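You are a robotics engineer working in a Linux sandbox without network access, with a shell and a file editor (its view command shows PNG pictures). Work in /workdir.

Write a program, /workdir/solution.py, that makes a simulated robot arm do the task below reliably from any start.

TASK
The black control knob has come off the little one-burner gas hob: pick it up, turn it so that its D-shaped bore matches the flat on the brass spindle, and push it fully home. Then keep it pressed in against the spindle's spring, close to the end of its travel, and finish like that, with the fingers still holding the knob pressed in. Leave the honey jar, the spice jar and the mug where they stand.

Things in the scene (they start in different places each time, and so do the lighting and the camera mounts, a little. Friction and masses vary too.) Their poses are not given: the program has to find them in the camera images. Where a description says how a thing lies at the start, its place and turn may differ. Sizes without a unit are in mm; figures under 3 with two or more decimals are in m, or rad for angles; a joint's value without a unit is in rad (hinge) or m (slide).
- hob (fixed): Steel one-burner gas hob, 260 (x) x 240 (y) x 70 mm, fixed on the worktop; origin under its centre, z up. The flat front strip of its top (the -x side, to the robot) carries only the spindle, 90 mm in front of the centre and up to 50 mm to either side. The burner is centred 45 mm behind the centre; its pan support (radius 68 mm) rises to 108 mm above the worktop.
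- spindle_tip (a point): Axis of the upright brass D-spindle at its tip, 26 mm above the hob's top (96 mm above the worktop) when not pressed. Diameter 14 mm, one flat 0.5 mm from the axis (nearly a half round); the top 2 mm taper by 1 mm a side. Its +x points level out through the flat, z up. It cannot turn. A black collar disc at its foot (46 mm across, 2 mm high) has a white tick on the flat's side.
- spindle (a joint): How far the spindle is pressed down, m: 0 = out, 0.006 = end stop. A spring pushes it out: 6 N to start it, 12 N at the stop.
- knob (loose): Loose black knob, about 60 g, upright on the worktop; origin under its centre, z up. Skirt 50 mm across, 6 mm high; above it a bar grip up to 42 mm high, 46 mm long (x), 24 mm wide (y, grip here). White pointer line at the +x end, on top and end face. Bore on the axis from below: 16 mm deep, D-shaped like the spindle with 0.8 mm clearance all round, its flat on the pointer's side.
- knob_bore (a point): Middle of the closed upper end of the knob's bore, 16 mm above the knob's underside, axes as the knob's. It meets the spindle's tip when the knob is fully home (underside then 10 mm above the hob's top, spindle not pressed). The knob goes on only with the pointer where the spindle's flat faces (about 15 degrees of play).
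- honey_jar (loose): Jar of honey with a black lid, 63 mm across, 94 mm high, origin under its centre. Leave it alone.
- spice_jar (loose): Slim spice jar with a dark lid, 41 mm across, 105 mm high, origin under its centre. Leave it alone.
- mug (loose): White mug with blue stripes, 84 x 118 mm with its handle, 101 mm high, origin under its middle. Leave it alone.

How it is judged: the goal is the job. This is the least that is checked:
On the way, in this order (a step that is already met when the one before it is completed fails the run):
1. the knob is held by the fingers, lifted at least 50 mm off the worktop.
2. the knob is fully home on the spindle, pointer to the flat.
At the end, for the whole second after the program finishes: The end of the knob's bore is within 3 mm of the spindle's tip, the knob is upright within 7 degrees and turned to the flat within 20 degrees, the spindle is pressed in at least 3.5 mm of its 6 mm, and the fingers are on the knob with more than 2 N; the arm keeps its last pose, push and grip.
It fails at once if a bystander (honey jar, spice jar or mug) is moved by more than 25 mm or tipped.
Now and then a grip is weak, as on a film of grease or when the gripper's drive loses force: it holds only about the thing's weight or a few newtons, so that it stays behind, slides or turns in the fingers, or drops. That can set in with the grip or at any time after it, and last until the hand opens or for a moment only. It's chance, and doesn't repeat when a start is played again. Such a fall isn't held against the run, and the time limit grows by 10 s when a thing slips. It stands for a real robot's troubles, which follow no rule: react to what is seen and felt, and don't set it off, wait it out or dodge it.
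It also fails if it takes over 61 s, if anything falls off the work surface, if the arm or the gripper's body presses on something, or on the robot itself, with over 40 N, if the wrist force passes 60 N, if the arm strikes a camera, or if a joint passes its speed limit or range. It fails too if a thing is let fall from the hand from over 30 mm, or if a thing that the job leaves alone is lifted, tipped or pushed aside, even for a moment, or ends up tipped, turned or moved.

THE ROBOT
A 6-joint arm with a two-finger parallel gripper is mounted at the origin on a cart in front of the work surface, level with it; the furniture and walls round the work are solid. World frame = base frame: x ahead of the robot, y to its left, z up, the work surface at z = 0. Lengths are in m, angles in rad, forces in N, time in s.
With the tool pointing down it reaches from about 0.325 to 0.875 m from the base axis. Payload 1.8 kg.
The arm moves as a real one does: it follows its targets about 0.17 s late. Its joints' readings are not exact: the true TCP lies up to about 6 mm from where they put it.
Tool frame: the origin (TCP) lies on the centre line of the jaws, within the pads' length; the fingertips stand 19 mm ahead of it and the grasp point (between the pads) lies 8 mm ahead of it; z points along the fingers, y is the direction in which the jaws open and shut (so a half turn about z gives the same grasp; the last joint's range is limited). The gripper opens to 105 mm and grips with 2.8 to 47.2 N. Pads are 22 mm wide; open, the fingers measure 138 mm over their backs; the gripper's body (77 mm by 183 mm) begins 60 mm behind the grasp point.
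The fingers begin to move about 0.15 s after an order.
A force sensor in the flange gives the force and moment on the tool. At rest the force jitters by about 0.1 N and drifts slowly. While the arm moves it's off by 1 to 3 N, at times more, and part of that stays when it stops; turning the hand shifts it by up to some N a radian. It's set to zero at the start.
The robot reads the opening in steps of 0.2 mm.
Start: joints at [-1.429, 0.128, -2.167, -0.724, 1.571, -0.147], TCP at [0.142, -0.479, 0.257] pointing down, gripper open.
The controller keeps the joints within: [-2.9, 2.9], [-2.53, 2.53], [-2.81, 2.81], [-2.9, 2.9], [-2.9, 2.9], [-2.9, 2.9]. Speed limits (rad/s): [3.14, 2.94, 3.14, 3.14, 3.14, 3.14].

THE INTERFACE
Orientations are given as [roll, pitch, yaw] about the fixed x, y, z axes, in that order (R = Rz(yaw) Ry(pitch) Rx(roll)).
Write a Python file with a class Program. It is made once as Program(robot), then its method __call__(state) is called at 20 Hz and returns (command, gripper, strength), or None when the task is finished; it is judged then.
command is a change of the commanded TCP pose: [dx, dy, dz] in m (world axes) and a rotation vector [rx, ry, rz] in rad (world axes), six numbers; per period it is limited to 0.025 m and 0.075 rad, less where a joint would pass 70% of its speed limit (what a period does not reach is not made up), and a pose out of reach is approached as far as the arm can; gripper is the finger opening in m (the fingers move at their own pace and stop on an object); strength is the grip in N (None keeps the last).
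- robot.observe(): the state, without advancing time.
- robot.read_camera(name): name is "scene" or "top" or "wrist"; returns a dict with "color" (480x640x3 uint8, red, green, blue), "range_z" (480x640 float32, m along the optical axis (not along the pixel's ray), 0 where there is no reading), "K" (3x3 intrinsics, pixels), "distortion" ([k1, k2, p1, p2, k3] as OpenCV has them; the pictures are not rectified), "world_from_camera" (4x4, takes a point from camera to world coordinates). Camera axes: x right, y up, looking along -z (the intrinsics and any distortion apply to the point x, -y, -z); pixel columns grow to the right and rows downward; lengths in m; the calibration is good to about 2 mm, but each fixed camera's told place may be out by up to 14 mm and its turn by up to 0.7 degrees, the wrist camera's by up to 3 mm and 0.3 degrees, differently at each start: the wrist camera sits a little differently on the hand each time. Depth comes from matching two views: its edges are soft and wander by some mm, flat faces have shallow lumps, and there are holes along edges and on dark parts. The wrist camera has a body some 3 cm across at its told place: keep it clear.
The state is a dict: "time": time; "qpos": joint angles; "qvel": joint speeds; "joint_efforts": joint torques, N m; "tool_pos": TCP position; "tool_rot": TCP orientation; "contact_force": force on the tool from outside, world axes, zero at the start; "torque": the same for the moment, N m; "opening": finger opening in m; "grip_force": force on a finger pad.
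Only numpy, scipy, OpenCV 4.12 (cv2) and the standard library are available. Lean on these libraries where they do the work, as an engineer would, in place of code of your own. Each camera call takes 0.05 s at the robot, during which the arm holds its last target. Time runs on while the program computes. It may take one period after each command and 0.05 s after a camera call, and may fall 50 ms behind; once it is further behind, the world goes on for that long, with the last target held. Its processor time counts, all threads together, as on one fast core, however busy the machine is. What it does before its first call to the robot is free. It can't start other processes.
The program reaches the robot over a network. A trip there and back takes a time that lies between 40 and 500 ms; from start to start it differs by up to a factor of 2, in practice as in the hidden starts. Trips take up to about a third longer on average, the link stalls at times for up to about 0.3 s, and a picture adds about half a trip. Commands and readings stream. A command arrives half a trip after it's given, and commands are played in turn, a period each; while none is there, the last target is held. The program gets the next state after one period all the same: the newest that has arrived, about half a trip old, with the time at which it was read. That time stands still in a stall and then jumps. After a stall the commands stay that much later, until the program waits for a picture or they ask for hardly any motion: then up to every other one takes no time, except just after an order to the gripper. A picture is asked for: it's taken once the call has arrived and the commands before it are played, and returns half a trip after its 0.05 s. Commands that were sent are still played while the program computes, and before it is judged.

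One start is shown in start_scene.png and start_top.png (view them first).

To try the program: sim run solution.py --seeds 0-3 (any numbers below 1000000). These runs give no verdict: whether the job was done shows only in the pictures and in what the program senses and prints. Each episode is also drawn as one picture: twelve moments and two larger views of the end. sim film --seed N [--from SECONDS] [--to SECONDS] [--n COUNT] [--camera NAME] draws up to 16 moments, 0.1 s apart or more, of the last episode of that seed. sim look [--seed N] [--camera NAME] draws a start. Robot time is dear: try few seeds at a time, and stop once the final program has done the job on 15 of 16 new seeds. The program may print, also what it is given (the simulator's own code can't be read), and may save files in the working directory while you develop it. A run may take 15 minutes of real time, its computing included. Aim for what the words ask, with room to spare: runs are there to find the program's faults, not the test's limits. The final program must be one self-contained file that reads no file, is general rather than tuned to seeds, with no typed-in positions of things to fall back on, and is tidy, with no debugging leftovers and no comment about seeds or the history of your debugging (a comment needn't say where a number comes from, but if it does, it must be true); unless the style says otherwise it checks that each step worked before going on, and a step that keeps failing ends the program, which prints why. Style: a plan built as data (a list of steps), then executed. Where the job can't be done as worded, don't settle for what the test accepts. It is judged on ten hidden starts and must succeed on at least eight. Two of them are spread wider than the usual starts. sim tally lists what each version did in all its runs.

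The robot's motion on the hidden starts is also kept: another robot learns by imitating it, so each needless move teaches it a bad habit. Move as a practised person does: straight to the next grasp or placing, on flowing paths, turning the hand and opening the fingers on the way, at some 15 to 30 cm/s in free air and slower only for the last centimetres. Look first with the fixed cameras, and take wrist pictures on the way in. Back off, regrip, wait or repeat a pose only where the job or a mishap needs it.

View /workdir/start_scene.png

View /workdir/start_top.png

```bash
cd /workdir; ls -la; sim --help; sim run --help; sim film --help; sim look --help; nproc; python3 -c "import matplotlib; print(1)"
```

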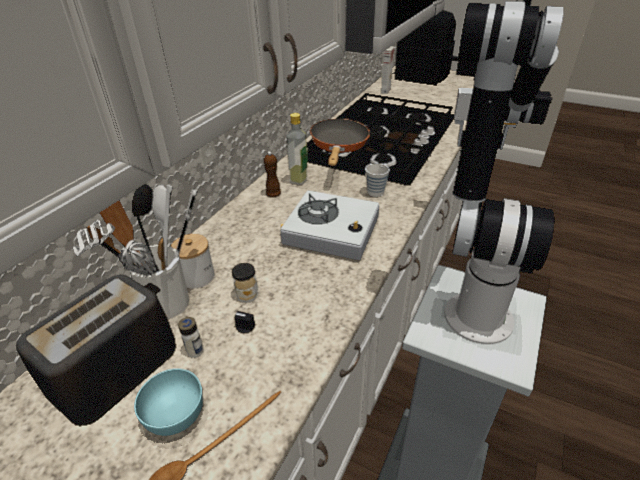

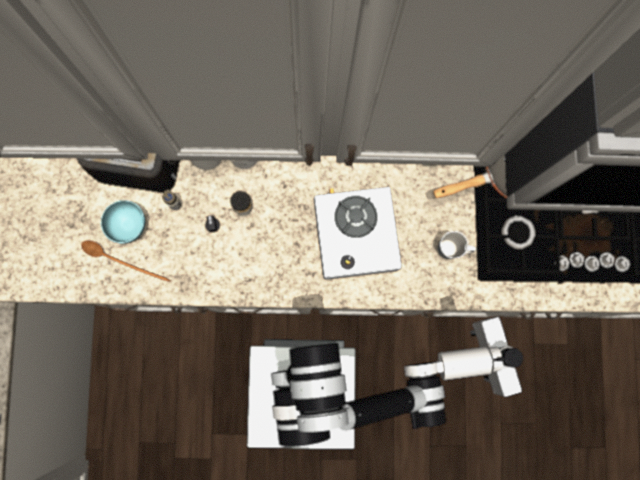

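```text
total 1060
drwxr-xr-x  3 agent agent   4096 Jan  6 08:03 .
drwxr-xr-x 23 root  root    4096 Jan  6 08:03 ..
drwxr-xr-x  2 agent agent   4096 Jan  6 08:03 pics
-rw-r--r--  1 agent agent 581054 Jan  1  1970 start_scene.png
-rw-r--r--  1 agent agent 489839 Jan  1  1970 start_top.png
usage: sim [-h] {run,look,film,tally} ...

positional arguments:
  {run,look,film,tally}

options:
  -h, --help            show this help message and exit
usage: sim run [-h] [--seeds SEEDS] [--film] program

positional arguments:
  program

options:
  -h, --help     show this help message and exit
  --seeds SEEDS
  --film
usage: sim film [-h] [--seed SEED] [--from START] [--to STOP] [--n N]
                [--camera CAMERA]

options:
  -h, --help       show this help message and exit
  --seed SEED
  --from START
  --to STOP
  --n N
  --camera CAMERA
usage: sim look [-h] [--seed SEED] [--camera CAMERA]

options:
  -h, --help       show this help message and exit
  --seed SEED
  --camera CAMERA
4
Traceback (most recent call last):
  File "<string>", line 1, in <module>
    import matplotlib; print(1)
    ^^^^^^^^^^^^^^^^^
ModuleNotFoundError: No module named 'matplotlib'
```

```bash
cd /workdir; mkdir -p data; cat > cap.py <<'E'
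import numpy as np, pickle, os, glob
class Program:
    def __init__(s, robot):
        s.r=robot
    def __call__(s, st):
        d={'state':st}
        for n in ('top','scene','wrist'):
            d[n]=s.r.read_camera(n)
            print(n, s.r.observe()['time'], d[n]['world_from_camera'].round(3).tolist())
        print(st)
        print({n:(d[n]['K'].round(1).tolist(),d[n]['distortion']) for n in ('top','scene','wrist')})
        k=int(d['top']['color'].astype(np.int64).sum())
        pickle.dump(d,open(f'/workdir/data/start_{k}.pkl','wb')); print(k)
        return None
E
sim run cap.py --seeds 0-7; ls data pics; sim tally
```

```text
seed 0: ran (2.2 s)
  peaks (forces smoothed over 0.04 s; joint_speed as a share of its limit): {'wrist_N': 0.01, 'joint_speed': 0.0}
  printed:
    top 0.2167 [[-0.003, 0.986, -0.164, 0.207], [-1.0, -0.003, 0.002, -0.005], [0.001, 0.164, 0.986, 1.798], [0.0, 0.0, 0.0, 1.0]]
    scene 0.5167 [[-0.898, 0.26, -0.356, -0.004], [-0.441, -0.564, 0.698, 0.85], [-0.019, 0.784, 0.621, 0.869], [0.0, 0.0, 0.0, 1.0]]
    wrist 0.8167 [[-0.959, 0.274, 0.076, 0.181], [-0.285, -0.924, -0.255, -0.543], [0.0, -0.266, 0.964, 0.392], [0.0, 0.0, 0.0, 1.0]]
    {'time': 0.0, 'qpos': array([-1.42871504,  0.12879275, -2.16786871, -0.7237359 ,  1.57080214,
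           -0.14673833]), 'qvel': array([ 1.83461799e-03, -1.04602038e-03, -3.65293869e-03, -2.24008713e-03,
           -3.11970149e-03,  7.64776342e-05]), 'joint_efforts': array([ 3.91029079e-02, -1.64648689e+01,  1.27501143e+01, -3.34076954e+00,
           -1.28332837e-02,  1.96218070e-02]), 'tool_pos': array([ 0.14233133, -0.47877244,  0.25659901]), 'tool_rot': array([-3.14127558e+00,  2.10549344e-03, -1.28197638e+00]), 'contact_force': array([0., 0., 0.]), 'torque': array([-6.93017145e-05, -9.75097264e-04,  5.89846476e-04]), 'grip_force': 0.0, 'opening': 0.105324}
    {'top': ([[587.1, 0.0, 313.5], [0.0, 587.1, 241.7], [0.0, 0.0, 1.0]], array([-0.07704357,  0.        ,  0.        ,  0.        ,  0.        ])), 'scene': ([[437.1, 0.0, 320.0], [0.0, 437.1, 235.2], [0.0, 0.0, 1.0]], array([-0.0093844,  0.       ,  0.       ,  0.       ,  0.       ])), 'wrist': ([[438.4, 0.0, 325.3], [0.0, 438.4, 237.1], [0.0, 0.0, 1.0]], array([-0.04432831,  0.        ,  0.        ,  0.        ,  0.        ]))}
    117043331
seed 1: ran (2.12 s)
  peaks (forces smoothed over 0.04 s; joint_speed as a share of its limit): {'wrist_N': 0.01, 'joint_speed': 0.0}
  printed:
    top 0.2 [[-0.019, 0.989, -0.146, 0.196], [-1.0, -0.019, -0.001, -0.012], [-0.004, 0.146, 0.989, 1.787], [0.0, 0.0, 0.0, 1.0]]
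    scene 0.4667 [[-0.875, 0.296, -0.383, 0.016], [-0.484, -0.546, 0.684, 0.871], [-0.007, 0.784, 0.621, 0.864], [0.0, 0.0, 0.0, 1.0]]
    wrist 0.7417 [[-0.959, 0.274, 0.076, 0.181], [-0.285, -0.924, -0.255, -0.543], [0.0, -0.266, 0.964, 0.392], [0.0, 0.0, 0.0, 1.0]]
    {'time': 0.0, 'qpos': array([-1.42869709,  0.1288092 , -2.16789374, -0.72375377,  1.57080721,
           -0.14669085]), 'qvel': array([-0.00069137,  0.00073463, -0.00311419, -0.00087185,  0.00390935,
            0.0032637 ]), 'joint_efforts': array([  0.04981137, -16.52962295,  12.77455471,  -3.33343607,
             0.04173466,   0.04585461]), 'tool_pos': array([ 0.14233991, -0.47876273,  0.25658341]), 'tool_rot': array([-3.14126721e+00,  2.12812977e-03, -1.28200590e+00]), 'contact_force': array([0., 0., 0.]), 'torque': array([0.01130193, 0.00753419, 0.00425869]), 'grip_force': 0.0, 'opening': 0.105324}
    {'top': ([[587.1, 0.0, 313.5], [0.0, 587.1, 241.7], [0.0, 0.0, 1.0]], array([-0.07704357,  0.        ,  0.        ,  0.        ,  0.        ])), 'scene': ([[437.1, 0.0, 320.0], [0.0, 437.1, 235.2], [0.0, 0.0, 1.0]], array([-0.0093844,  0.       ,  0.       ,  0.       ,  0.       ])), 'wrist': ([[438.4, 0.0, 325.3], [0.0, 438.4, 237.1], [0.0, 0.0, 1.0]], array([-0.04432831,  0.        ,  0.        ,  0.        ,  0.        ]))}
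    108954492
seed 2: ran (2.13 s)
  peaks (forces smoothed over 0.04 s; joint_speed as a share of its limit): {'wrist_N': 0.01, 'joint_speed': 0.0}
  printed:
    top 0.2 [[-0.03, 0.986, -0.166, 0.19], [-0.999, -0.031, -0.004, -0.024], [-0.01, 0.165, 0.986, 1.825], [0.0, 0.0, 0.0, 1.0]]
    scene 0.475 [[-0.88, 0.296, -0.372, -0.011], [-0.475, -0.55, 0.687, 0.857], [-0.001, 0.781, 0.625, 0.869], [0.0, 0.0, 0.0, 1.0]]
    wrist 0.75 [[-0.959, 0.274, 0.076, 0.181], [-0.285, -0.924, -0.255, -0.543], [0.0, -0.266, 0.964, 0.392], [0.0, 0.0, 0.0, 1.0]]
    {'time': 0.0, 'qpos': array([-1.42867292,  0.12880981, -2.1678822 , -0.72373758,  1.57078768,
           -0.14667645]), 'qvel': array([-0.00114689, -0.00154599,  0.00232793,  0.00059811,  0.0021394 ,
           -0.00260944]), 'joint_efforts': array([ 3.92803048e-02, -1.65731513e+01,  1.27481845e+01, -3.34175397e+00,
           -8.35252346e-03, -3.57015118e-02]), 'tool_pos': array([ 0.14234788, -0.47876135,  0.25658494]), 'tool_rot': array([-3.14128580e+00,  2.13619527e-03, -1.28199613e+00]), 'contact_force': array([0., 0., 0.]), 'torque': array([-0.0001735 ,  0.00164192,  0.00123816]), 'grip_force': 0.0, 'opening': 0.105324}
    {'top': ([[587.1, 0.0, 313.5], [0.0, 587.1, 241.7], [0.0, 0.0, 1.0]], array([-0.07704357,  0.        ,  0.        ,  0.        ,  0.        ])), 'scene': ([[437.1, 0.0, 320.0], [0.0, 437.1, 235.2], [0.0, 0.0, 1.0]], array([-0.0093844,  0.       ,  0.       ,  0.       ,  0.       ])), 'wrist': ([[438.4, 0.0, 325.3], [0.0, 438.4, 237.1], [0.0, 0.0, 1.0]], array([-0.04432831,  0.        ,  0.        ,  0.        ,  0.        ]))}
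    102341159
seed 3: ran (2.33 s)
  peaks (forces smoothed over 0.04 s; joint_speed as a share of its limit): {'wrist_N': 0.01, 'joint_speed': 0.0}
  printed:
    top 0.25 [[-0.012, 0.988, -0.152, 0.204], [-1.0, -0.012, 0.003, -0.024], [0.001, 0.152, 0.988, 1.818], [0.0, 0.0, 0.0, 1.0]]
    scene 0.5833 [[-0.872, 0.313, -0.377, 0.001], [-0.49, -0.53, 0.692, 0.87], [0.017, 0.788, 0.615, 0.874], [0.0, 0.0, 0.0, 1.0]]
    wrist 0.9333 [[-0.959, 0.274, 0.076, 0.181], [-0.285, -0.924, -0.255, -0.543], [0.0, -0.266, 0.964, 0.392], [0.0, 0.0, 0.0, 1.0]]
    {'time': 0.0, 'qpos': array([-1.42869033,  0.12880658, -2.16790013, -0.72373962,  1.57083137,
           -0.14670031]), 'qvel': array([-0.00174845,  0.0019158 ,  0.00040481,  0.00132523, -0.00079555,
           -0.00175164]), 'joint_efforts': array([-2.05000479e-03, -1.66462833e+01,  1.27370596e+01, -3.28635327e+00,
            1.49498729e-02, -7.21218340e-03]), 'tool_pos': array([ 0.14234709, -0.47875578,  0.256579  ]), 'tool_rot': array([-3.14124067e+00,  2.14232464e-03, -1.28198968e+00]), 'contact_force': array([0., 0., 0.]), 'torque': array([-0.00889738,  0.00139358,  0.0067827 ]), 'grip_force': 0.0, 'opening': 0.105324}
    {'top': ([[587.1, 0.0, 313.5], [0.0, 587.1, 241.7], [0.0, 0.0, 1.0]], array([-0.07704357,  0.        ,  0.        ,  0.        ,  0.        ])), 'scene': ([[437.1, 0.0, 320.0], [0.0, 437.1, 235.2], [0.0, 0.0, 1.0]], array([-0.0093844,  0.       ,  0.       ,  0.       ,  0.       ])), 'wrist': ([[438.4, 0.0, 325.3], [0.0, 438.4, 237.1], [0.0, 0.0, 1.0]], array([-0.04432831,  0.        ,  0.        ,  0.        ,  0.        ]))}
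    112179202
seed 4: ran (2.23 s)
  peaks (forces smoothed over 0.04 s; joint_speed as a share of its limit): {'wrist_N': 0.01, 'joint_speed': 0.0}
  printed:
    top 0.225 [[-0.038, 0.986, -0.165, 0.2], [-0.999, -0.037, 0.007, -0.015], [0.0, 0.165, 0.986, 1.78], [0.0, 0.0, 0.0, 1.0]]
    scene 0.5333 [[-0.879, 0.304, -0.367, 0.006], [-0.477, -0.544, 0.69, 0.878], [0.01, 0.782, 0.624, 0.892], [0.0, 0.0, 0.0, 1.0]]
    wrist 0.8417 [[-0.959, 0.274, 0.076, 0.181], [-0.285, -0.924, -0.255, -0.543], [0.0, -0.266, 0.964, 0.392], [0.0, 0.0, 0.0, 1.0]]
    {'time': 0.0, 'qpos': array([-1.42869286,  0.12880995, -2.16788727, -0.72372522,  1.57081096,
           -0.14670154]), 'qvel': array([-0.00039122,  0.00095569, -0.00103392, -0.00235032, -0.00175988,
            0.00094538]), 'joint_efforts': array([  0.03066843, -16.6114657 ,  12.73683841,  -3.32217131,
            -0.05251463,  -0.02715309]), 'tool_pos': array([ 0.14234224, -0.47875905,  0.25658011]), 'tool_rot': array([-3.14126015e+00,  2.15016016e-03, -1.28199098e+00]), 'contact_force': array([0., 0., 0.]), 'torque': array([ 0.00157833, -0.002952  ,  0.01381389]), 'grip_force': 0.0, 'opening': 0.105324}
    {'top': ([[587.1, 0.0, 313.5], [0.0, 587.1, 241.7], [0.0, 0.0, 1.0]], array([-0.07704357,  0.        ,  0.        ,  0.        ,  0.        ])), 'scene': ([[437.1, 0.0, 320.0], [0.0, 437.1, 235.2], [0.0, 0.0, 1.0]], array([-0.0093844,  0.       ,  0.       ,  0.       ,  0.       ])), 'wrist': ([[438.4, 0.0, 325.3], [0.0, 438.4, 237.1], [0.0, 0.0, 1.0]], array([-0.04432831,  0.        ,  0.        ,  0.        ,  0.        ]))}
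    99284209
seed 5: ran (2.39 s)
  peaks (forces smoothed over 0.04 s; joint_speed as a share of its limit): {'wrist_N': 0.01, 'joint_speed': 0.0}
  printed:
    top 0.2583 [[-0.025, 0.985, -0.172, 0.177], [-1.0, -0.025, 0.004, -0.017], [-0.0, 0.172, 0.985, 1.812], [0.0, 0.0, 0.0, 1.0]]
    scene 0.625 [[-0.874, 0.285, -0.393, 0.007], [-0.485, -0.523, 0.7, 0.883], [-0.006, 0.803, 0.596, 0.867], [0.0, 0.0, 0.0, 1.0]]
    wrist 0.9917 [[-0.959, 0.274, 0.076, 0.181], [-0.285, -0.924, -0.255, -0.543], [0.0, -0.266, 0.964, 0.392], [0.0, 0.0, 0.0, 1.0]]
    {'time': 0.0, 'qpos': array([-1.42868898,  0.12879092, -2.16789193, -0.72376699,  1.57081437,
           -0.14672409]), 'qvel': array([ 1.00057967e-03,  3.94578819e-03, -1.77577272e-03, -3.98007091e-03,
            1.05185405e-03,  1.90449145e-05]), 'joint_efforts': array([  0.03555293, -16.70197088,  12.68737763,  -3.29941115,
            -0.06576826,   0.02285931]), 'tool_pos': array([ 0.14234571, -0.47876506,  0.25659593]), 'tool_rot': array([-3.14126494e+00,  2.09412469e-03, -1.28196457e+00]), 'contact_force': array([0., 0., 0.]), 'torque': array([-0.01329436, -0.00467577, -0.00113419]), 'grip_force': 0.0, 'opening': 0.105324}
    {'top': ([[587.1, 0.0, 313.5], [0.0, 587.1, 241.7], [0.0, 0.0, 1.0]], array([-0.07704357,  0.        ,  0.        ,  0.        ,  0.        ])), 'scene': ([[437.1, 0.0, 320.0], [0.0, 437.1, 235.2], [0.0, 0.0, 1.0]], array([-0.0093844,  0.       ,  0.       ,  0.       ,  0.       ])), 'wrist': ([[438.4, 0.0, 325.3], [0.0, 438.4, 237.1], [0.0, 0.0, 1.0]], array([-0.04432831,  0.        ,  0.        ,  0.        ,  0.        ]))}
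    96798526
seed 6: ran (2.14 s)
  peaks (forces smoothed over 0.04 s; joint_speed as a share of its limit): {'wrist_N': 0.01, 'joint_speed': 0.0}
  printed:
    top 0.2083 [[0.027, 0.986, -0.162, 0.181], [-1.0, 0.027, 0.0, -0.033], [0.005, 0.162, 0.987, 1.819], [0.0, 0.0, 0.0, 1.0]]
    scene 0.4833 [[-0.887, 0.268, -0.377, 0.016], [-0.462, -0.552, 0.694, 0.885], [-0.022, 0.789, 0.613, 0.893], [0.0, 0.0, 0.0, 1.0]]
    wrist 0.7667 [[-0.959, 0.274, 0.076, 0.181], [-0.285, -0.924, -0.255, -0.543], [0.0, -0.266, 0.964, 0.392], [0.0, 0.0, 0.0, 1.0]]
    {'time': 0.0, 'qpos': array([-1.42871665,  0.12878797, -2.16789258, -0.72374732,  1.57078172,
           -0.14667955]), 'qvel': array([-0.00196668,  0.00324004,  0.00027417, -0.00263874, -0.00124417,
            0.00121789]), 'joint_efforts': array([ 1.53130620e-02, -1.66166777e+01,  1.27449173e+01, -3.27589503e+00,
            3.89069793e-02,  2.19505843e-02]), 'tool_pos': array([ 0.14232551, -0.47876586,  0.2565931 ]), 'tool_rot': array([-3.14129479e+00,  2.11609745e-03, -1.28203677e+00]), 'contact_force': array([0., 0., 0.]), 'torque': array([ 0.00164433, -0.0088968 ,  0.00613467]), 'grip_force': 0.0, 'opening': 0.105324}
    {'top': ([[587.1, 0.0, 313.5], [0.0, 587.1, 241.7], [0.0, 0.0, 1.0]], array([-0.07704357,  0.        ,  0.        ,  0.        ,  0.        ])), 'scene': ([[437.1, 0.0, 320.0], [0.0, 437.1, 235.2], [0.0, 0.0, 1.0]], array([-0.0093844,  0.       ,  0.       ,  0.       ,  0.       ])), 'wrist': ([[438.4, 0.0, 325.3], [0.0, 438.4, 237.1], [0.0, 0.0, 1.0]], array([-0.04432831,  0.        ,  0.        ,  0.        ,  0.        ]))}
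    102641458
seed 7: ran (2.27 s)
  peaks (forces smoothed over 0.04 s; joint_speed as a share of its limit): {'wrist_N': 0.01, 'joint_speed': 0.0}
  printed:
    top 0.2333 [[-0.012, 0.987, -0.161, 0.196], [-1.0, -0.009, 0.02, -0.008], [0.018, 0.161, 0.987, 1.786], [0.0, 0.0, 0.0, 1.0]]
    scene 0.55 [[-0.878, 0.28, -0.388, -0.02], [-0.478, -0.528, 0.702, 0.864], [-0.008, 0.802, 0.598, 0.86], [0.0, 0.0, 0.0, 1.0]]
    wrist 0.875 [[-0.959, 0.274, 0.076, 0.181], [-0.285, -0.924, -0.255, -0.543], [0.0, -0.266, 0.964, 0.392], [0.0, 0.0, 0.0, 1.0]]
    {'time': 0.0, 'qpos': array([-1.42871007,  0.12881056, -2.16789641, -0.72377388,  1.5708111 ,
           -0.14671828]), 'qvel': array([-0.0014486 ,  0.0002287 ,  0.00019806, -0.00039086,  0.00295492,
           -0.00203498]), 'joint_efforts': array([  0.02938619, -16.56100253,  12.70489234,  -3.22880151,
            -0.04619026,  -0.06880435]), 'tool_pos': array([ 0.14233485, -0.47876729,  0.25658564]), 'tool_rot': array([-3.14126566e+00,  2.11164406e-03, -1.28199146e+00]), 'contact_force': array([0., 0., 0.]), 'torque': array([ 0.01048421, -0.00365435, -0.00968011]), 'grip_force': 0.0, 'opening': 0.105324}
    {'top': ([[587.1, 0.0, 313.5], [0.0, 587.1, 241.7], [0.0, 0.0, 1.0]], array([-0.07704357,  0.        ,  0.        ,  0.        ,  0.        ])), 'scene': ([[437.1, 0.0, 320.0], [0.0, 437.1, 235.2], [0.0, 0.0, 1.0]], array([-0.0093844,  0.       ,  0.       ,  0.       ,  0.       ])), 'wrist': ([[438.4, 0.0, 325.3], [0.0, 438.4, 237.1], [0.0, 0.0, 1.0]], array([-0.04432831,  0.        ,  0.        ,  0.        ,  0.        ]))}
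    98272502
8 run
data:
start_102341159.pkl
start_102641458.pkl
start_108954492.pkl
start_112179202.pkl
start_117043331.pkl
start_96798526.pkl
start_98272502.pkl
start_99284209.pkl

pics:
version 1, cap.py: 8 runs, on seeds 0-7; peak wrist force 0 N, highest fall 0 mm, largest shift of a thing to be left alone 0 mm
The program as it stands hasn't run.
```

```bash
cd /workdir; cat > tools.py <<'E'
import numpy as np, cv2, pickle, glob
ids=[117043331,108954492,102341159,112179202,99284209,96798526,102641458,98272502]
def load(i): return pickle.load(open(f'data/start_{ids[i]}.pkl','rb'))
def cloud(c):
    h,w=c['range_z'].shape
    uv=np.stack(np.meshgrid(np.arange(w),np.arange(h)),-1).reshape(-1,1,2).astype(np.float32)
    n=cv2.undistortPoints(uv,c['K'],c['distortion']).reshape(h,w,2)
    z=c['range_z']
    p=np.stack([n[...,0]*z,-n[...,1]*z,-z],-1)
    T=c['world_from_camera']
    return p@T[:3,:3].T+T[:3,3]
E
python3 -c "
from tools import *
rows=[];r2=[]
for i in range(8):
    d=load(i);c=d['top']
    P=cloud(c)
    h=cv2.applyColorMap(np.clip((P[...,2]+.03)/.18*255,0,255).astype(np.uint8),cv2.COLORMAP_JET);h[c['range_z']==0]=0
    rows.append(cv2.resize(np.hstack([c['color'][130:330,70:570,::-1],h[130:330,70:570]]),None,fx=1.8,fy=1.8))
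    c=d['scene'];P=cloud(c)
    h=cv2.applyColorMap(np.clip((P[...,2]+.03)/.18*255,0,255).astype(np.uint8),cv2.COLORMAP_JET);h[c['range_z']==0]=0
    r2.append(np.hstack([c['color'][100:450,50:500,::-1],h[100:450,50:500]]))
cv2.imwrite('a.png',np.vstack(rows[:4]));cv2.imwrite('b.png',np.vstack(rows[4:]))
cv2.imwrite('c.png',np.hstack([np.vstack(r2[:4]),np.vstack(r2[4:])]))
cv2.imwrite('d.png',d['wrist']['color'][...,::-1])
"
```

View /workdir/a.png

View /workdir/b.png

View /workdir/c.png

View /workdir/d.png

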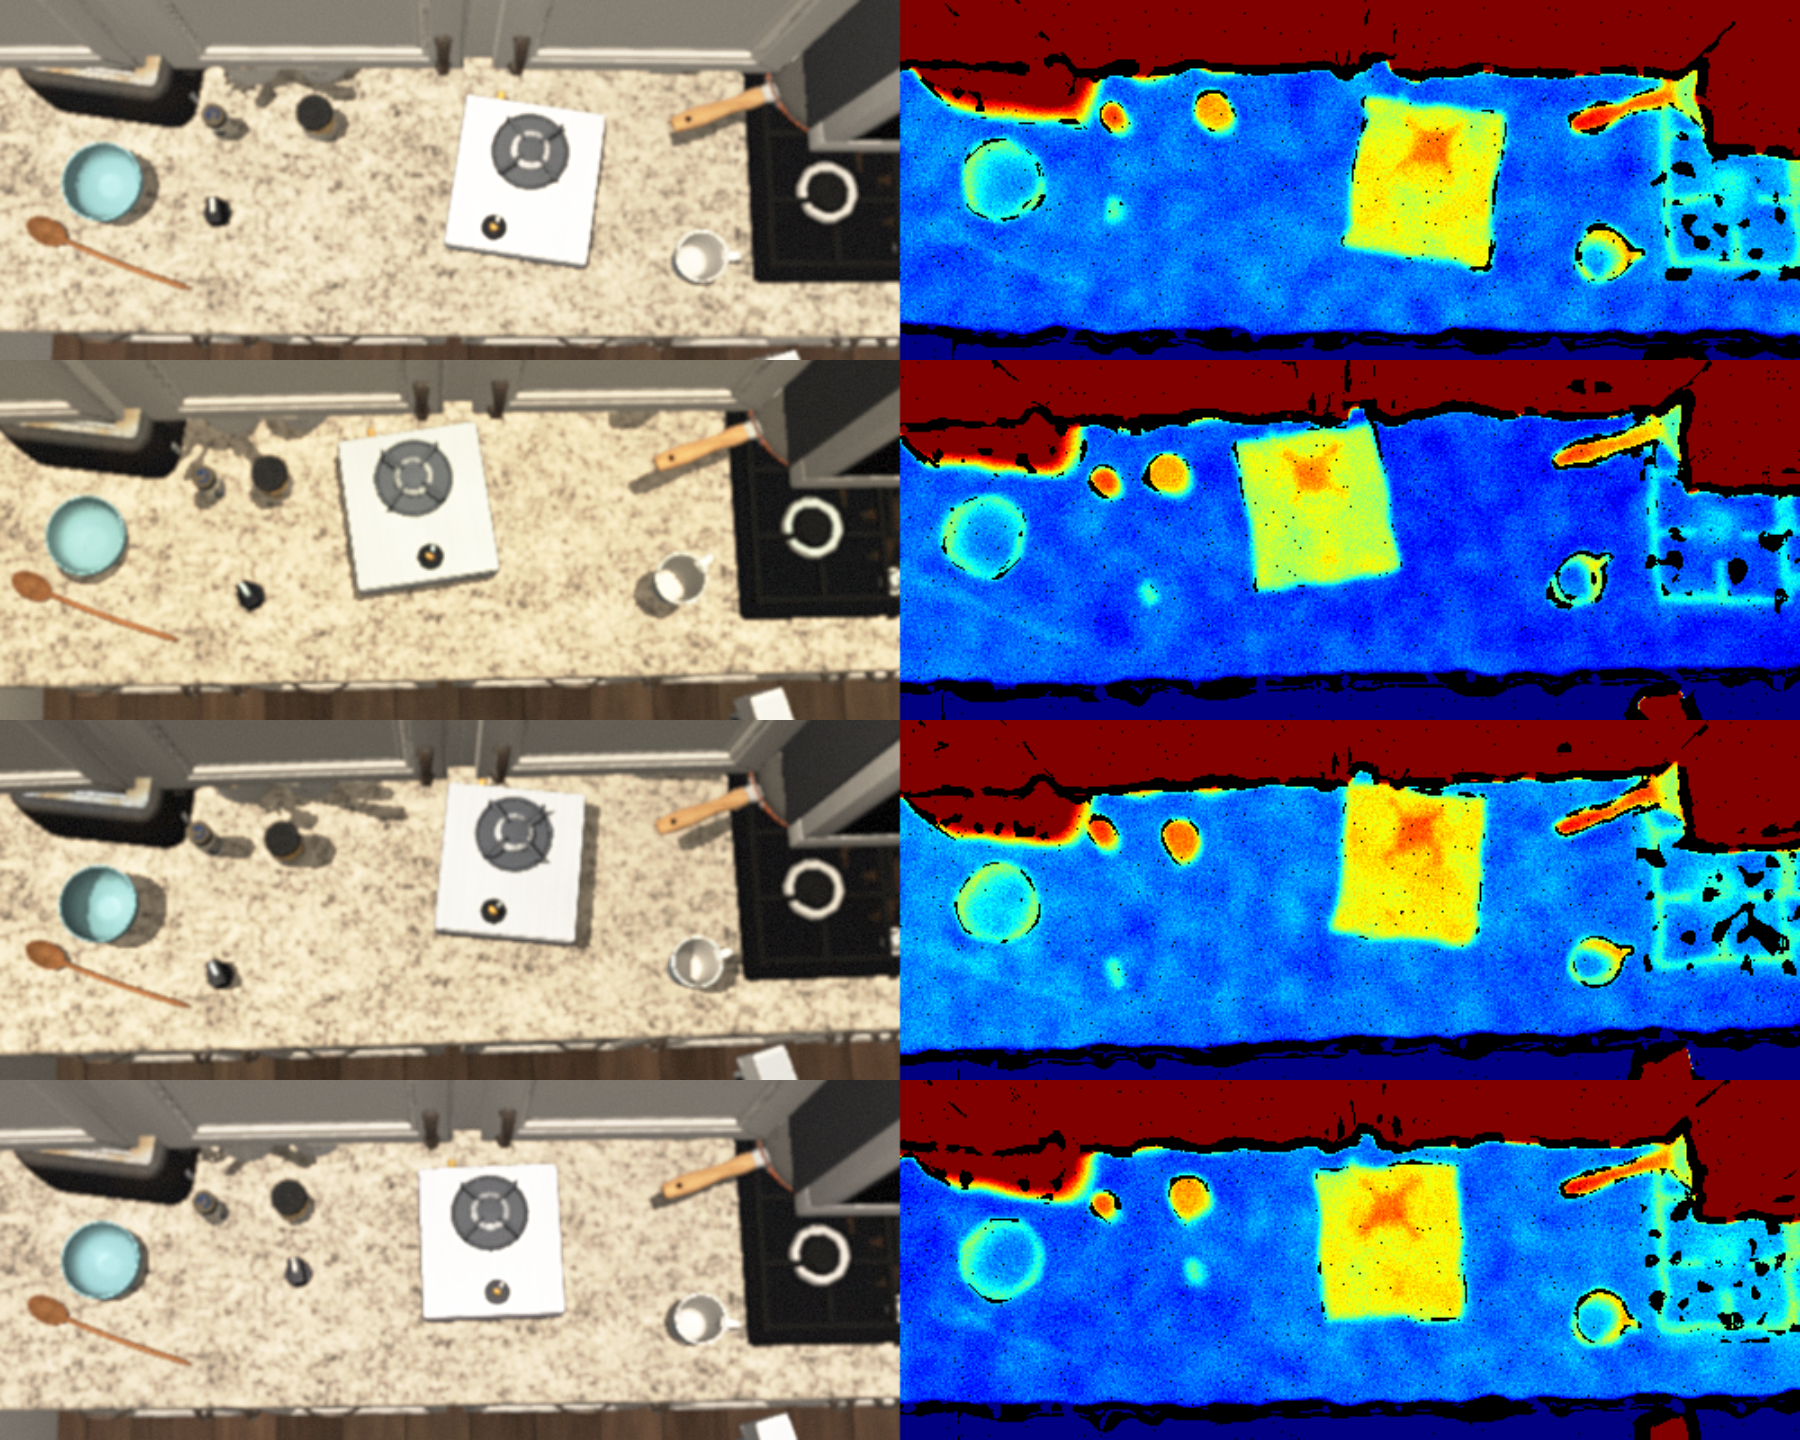

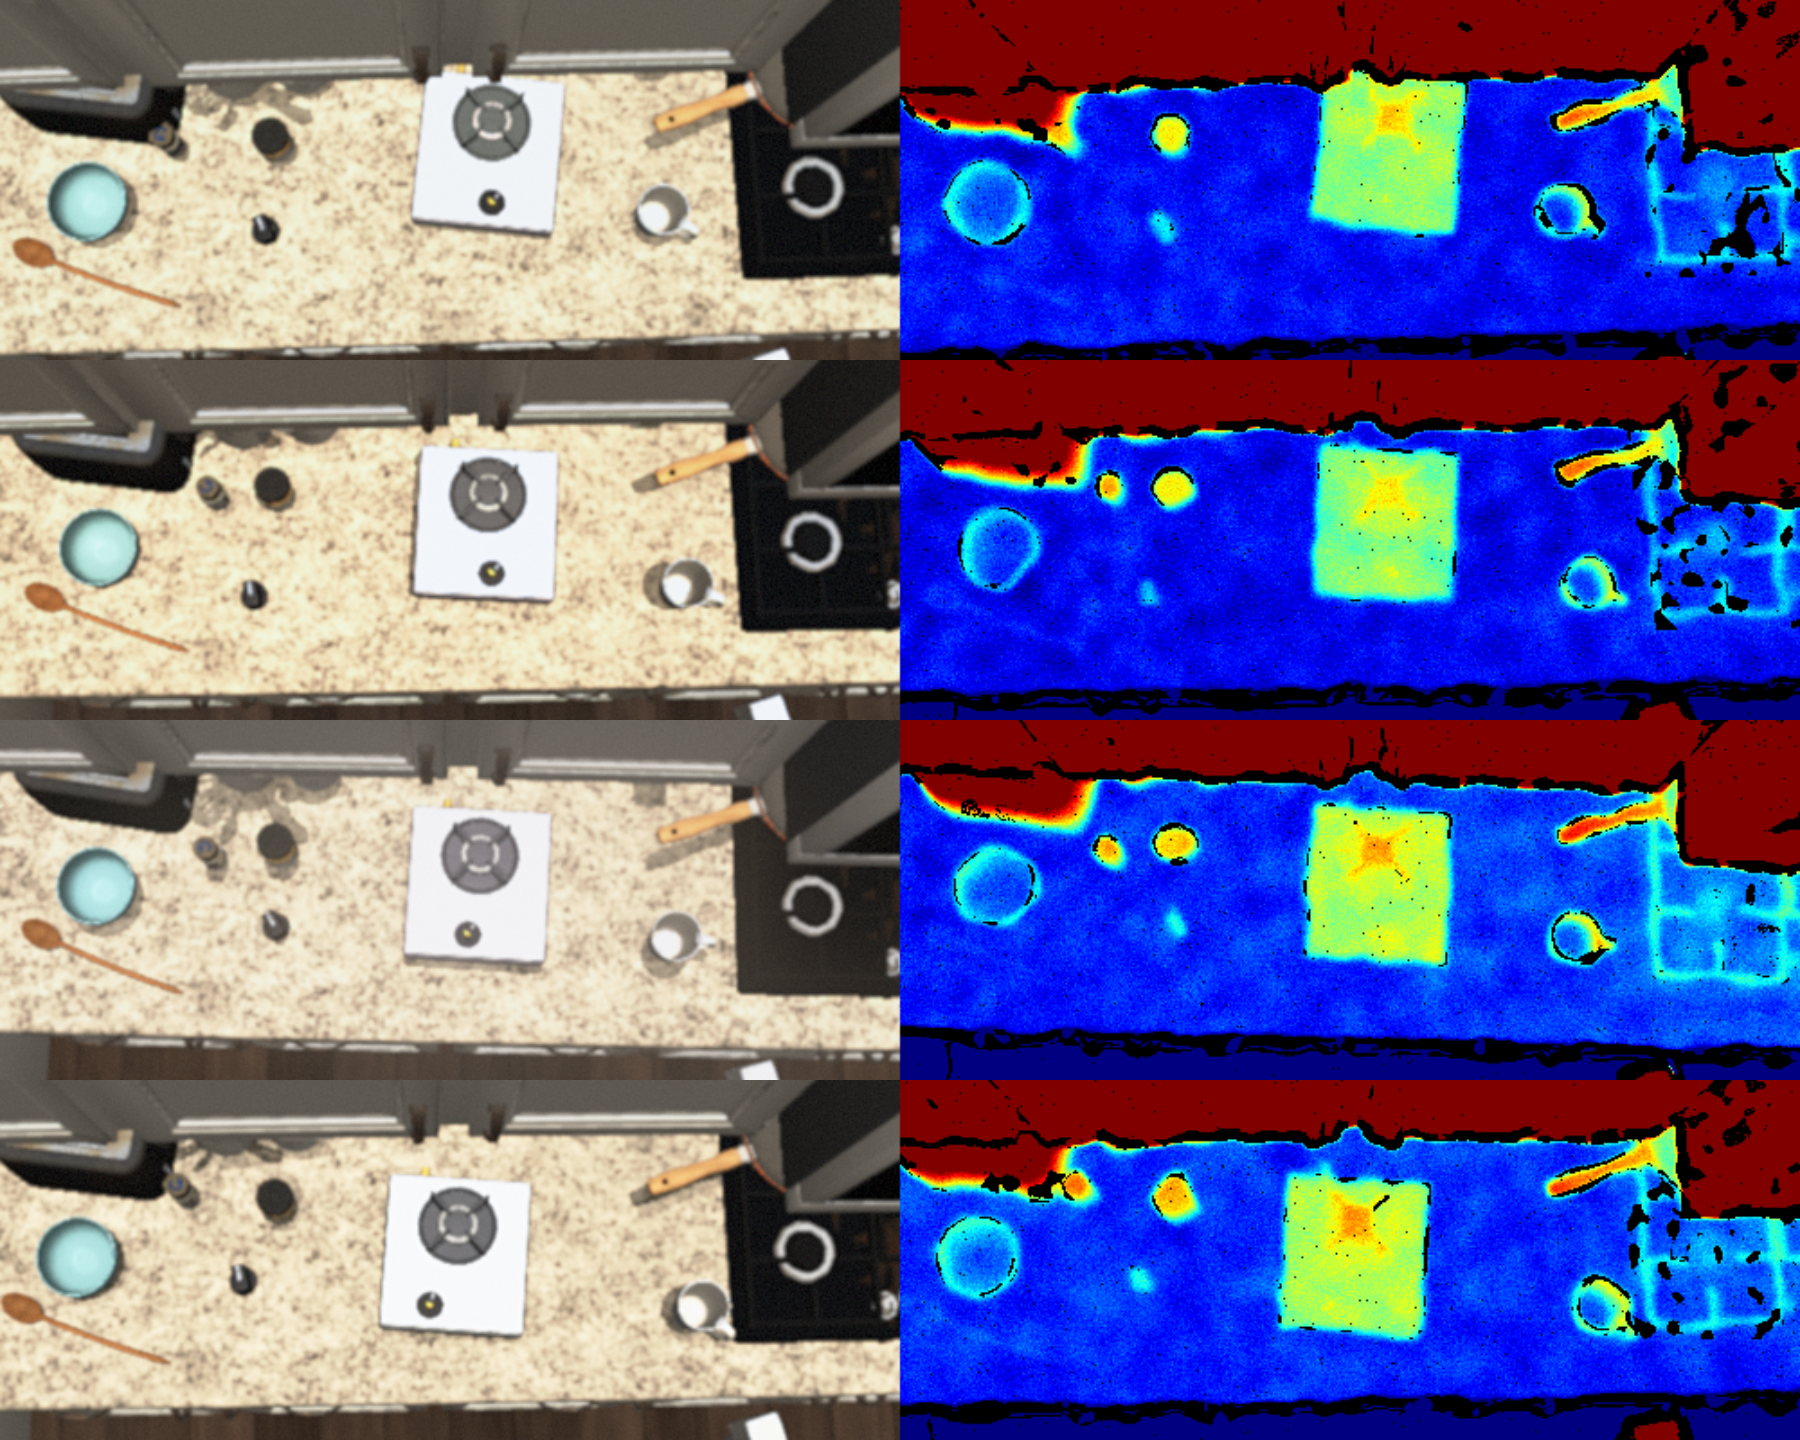

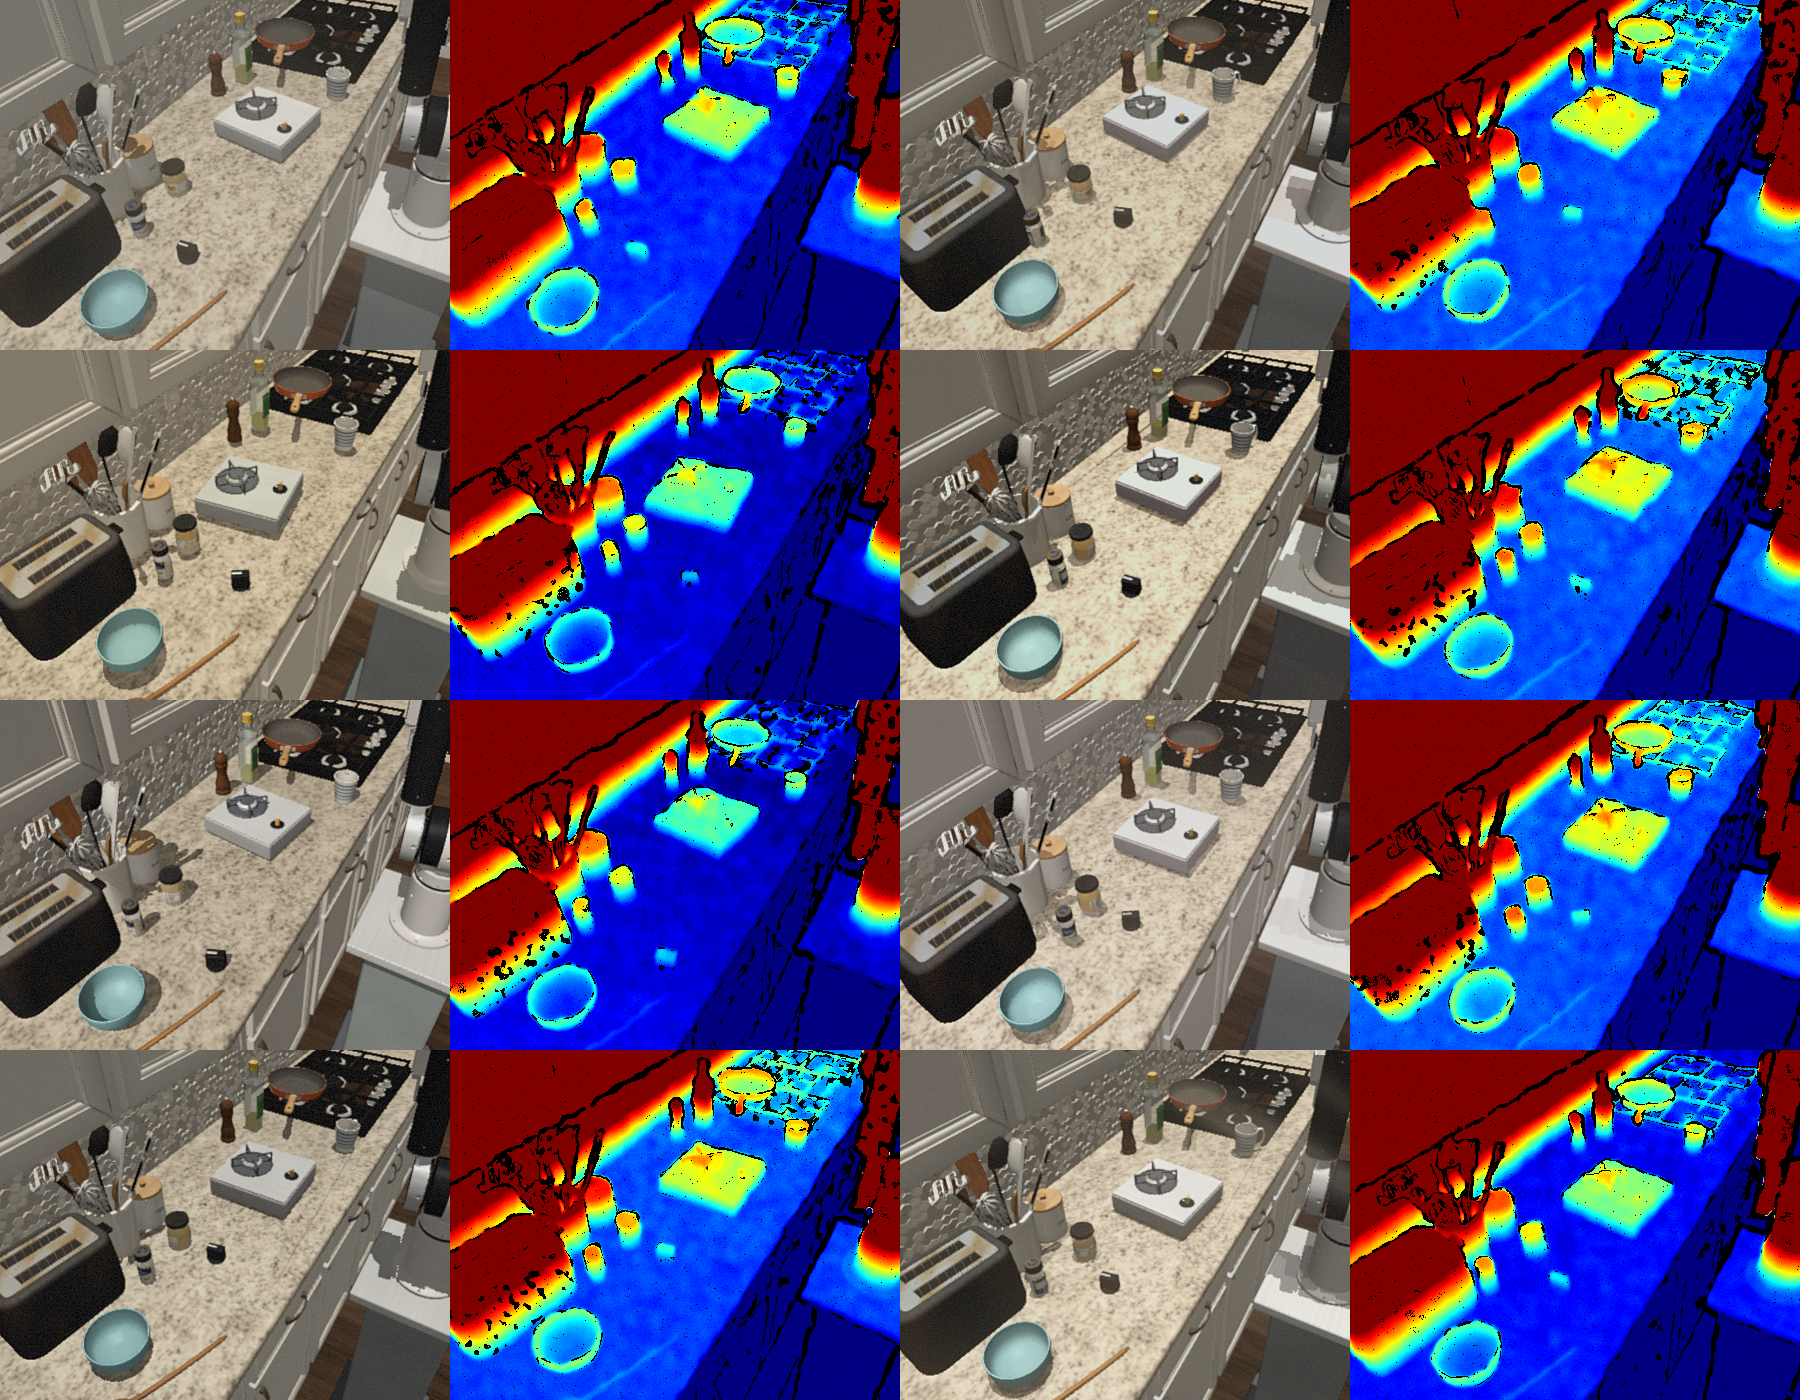

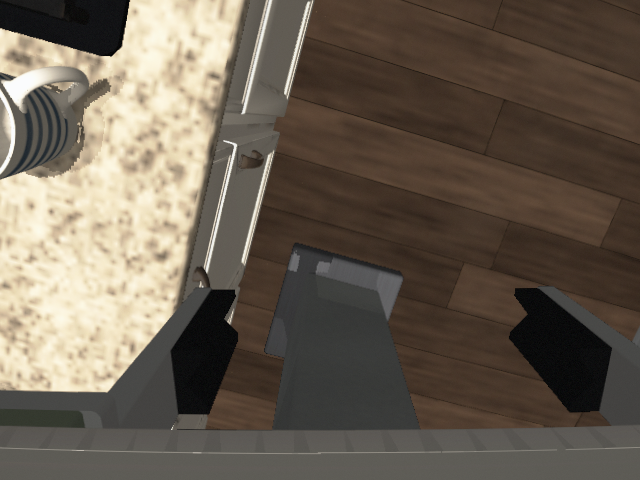

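```bash
cd /workdir; python3 -c "
from tools import *
from scipy.spatial.transform import Rotation as R
np.set_printoptions(precision=4,suppress=True)
d=load(0);s=d['state'];T=np.eye(4);T[:3,:3]=R.from_euler('xyz',s['tool_rot']).as_matrix();T[:3,3]=s['tool_pos']
print(np.linalg.inv(T)@d['wrist']['world_from_camera'])
im=np.zeros((1000,1800,3),np.uint8)
for n,col in (('top',(0,255,0)),('scene',(0,128,255))):
    P=cloud(d[n])[d[n]['range_z']>0]
    P=P[(P[:,1]>-.6)&(P[:,1]<.45)]
    u=((P[:,0]+.2)*800).astype(int);v=(900-P[:,2]*800).astype(int);k=(u>=0)&(u<1000)&(v>=0)&(v<1000);im[v[k],u[k]]=col
    P=P[(P[:,2]>.3)&(P[:,2]<.7)]
    u=1000+((.5-P[:,1])*700).astype(int);v=(900-P[:,0]*800).astype(int);k=(u>=0)&(u<1800)&(v>=0)&(v<1000);im[v[k],u[k]]=col
for x in np.arange(-.2,1.1,.1):
    cv2.line(im,(int((x+.2)*800),0),(int((x+.2)*800),1000),(80,80,80));cv2.putText(im,'%.1f'%x,(int((x+.2)*800),990),0,.5,(255,255,255))
    cv2.line(im,(0,int(900-x*800)),(1800,int(900-x*800)),(80,80,80));cv2.putText(im,'%.1f'%x,(0,int(900-x*800)),0,.5,(255,255,255))
cv2.imwrite('a.png',im)
cv2.imwrite('b.png',np.vstack([cv2.resize(load(i)['top']['color'][190:300,160:400,::-1],None,fx=4,fy=4,interpolation=cv2.INTER_CUBIC) for i in range(3)]))
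"
```

View /workdir/a.png

View /workdir/b.png

```text
[[ 0.0001  0.9644  0.2644  0.0725]
 [ 1.      0.0002 -0.0008 -0.0186]
 [-0.0008  0.2644 -0.9644 -0.1353]
 [ 0.      0.      0.      1.    ]]
```

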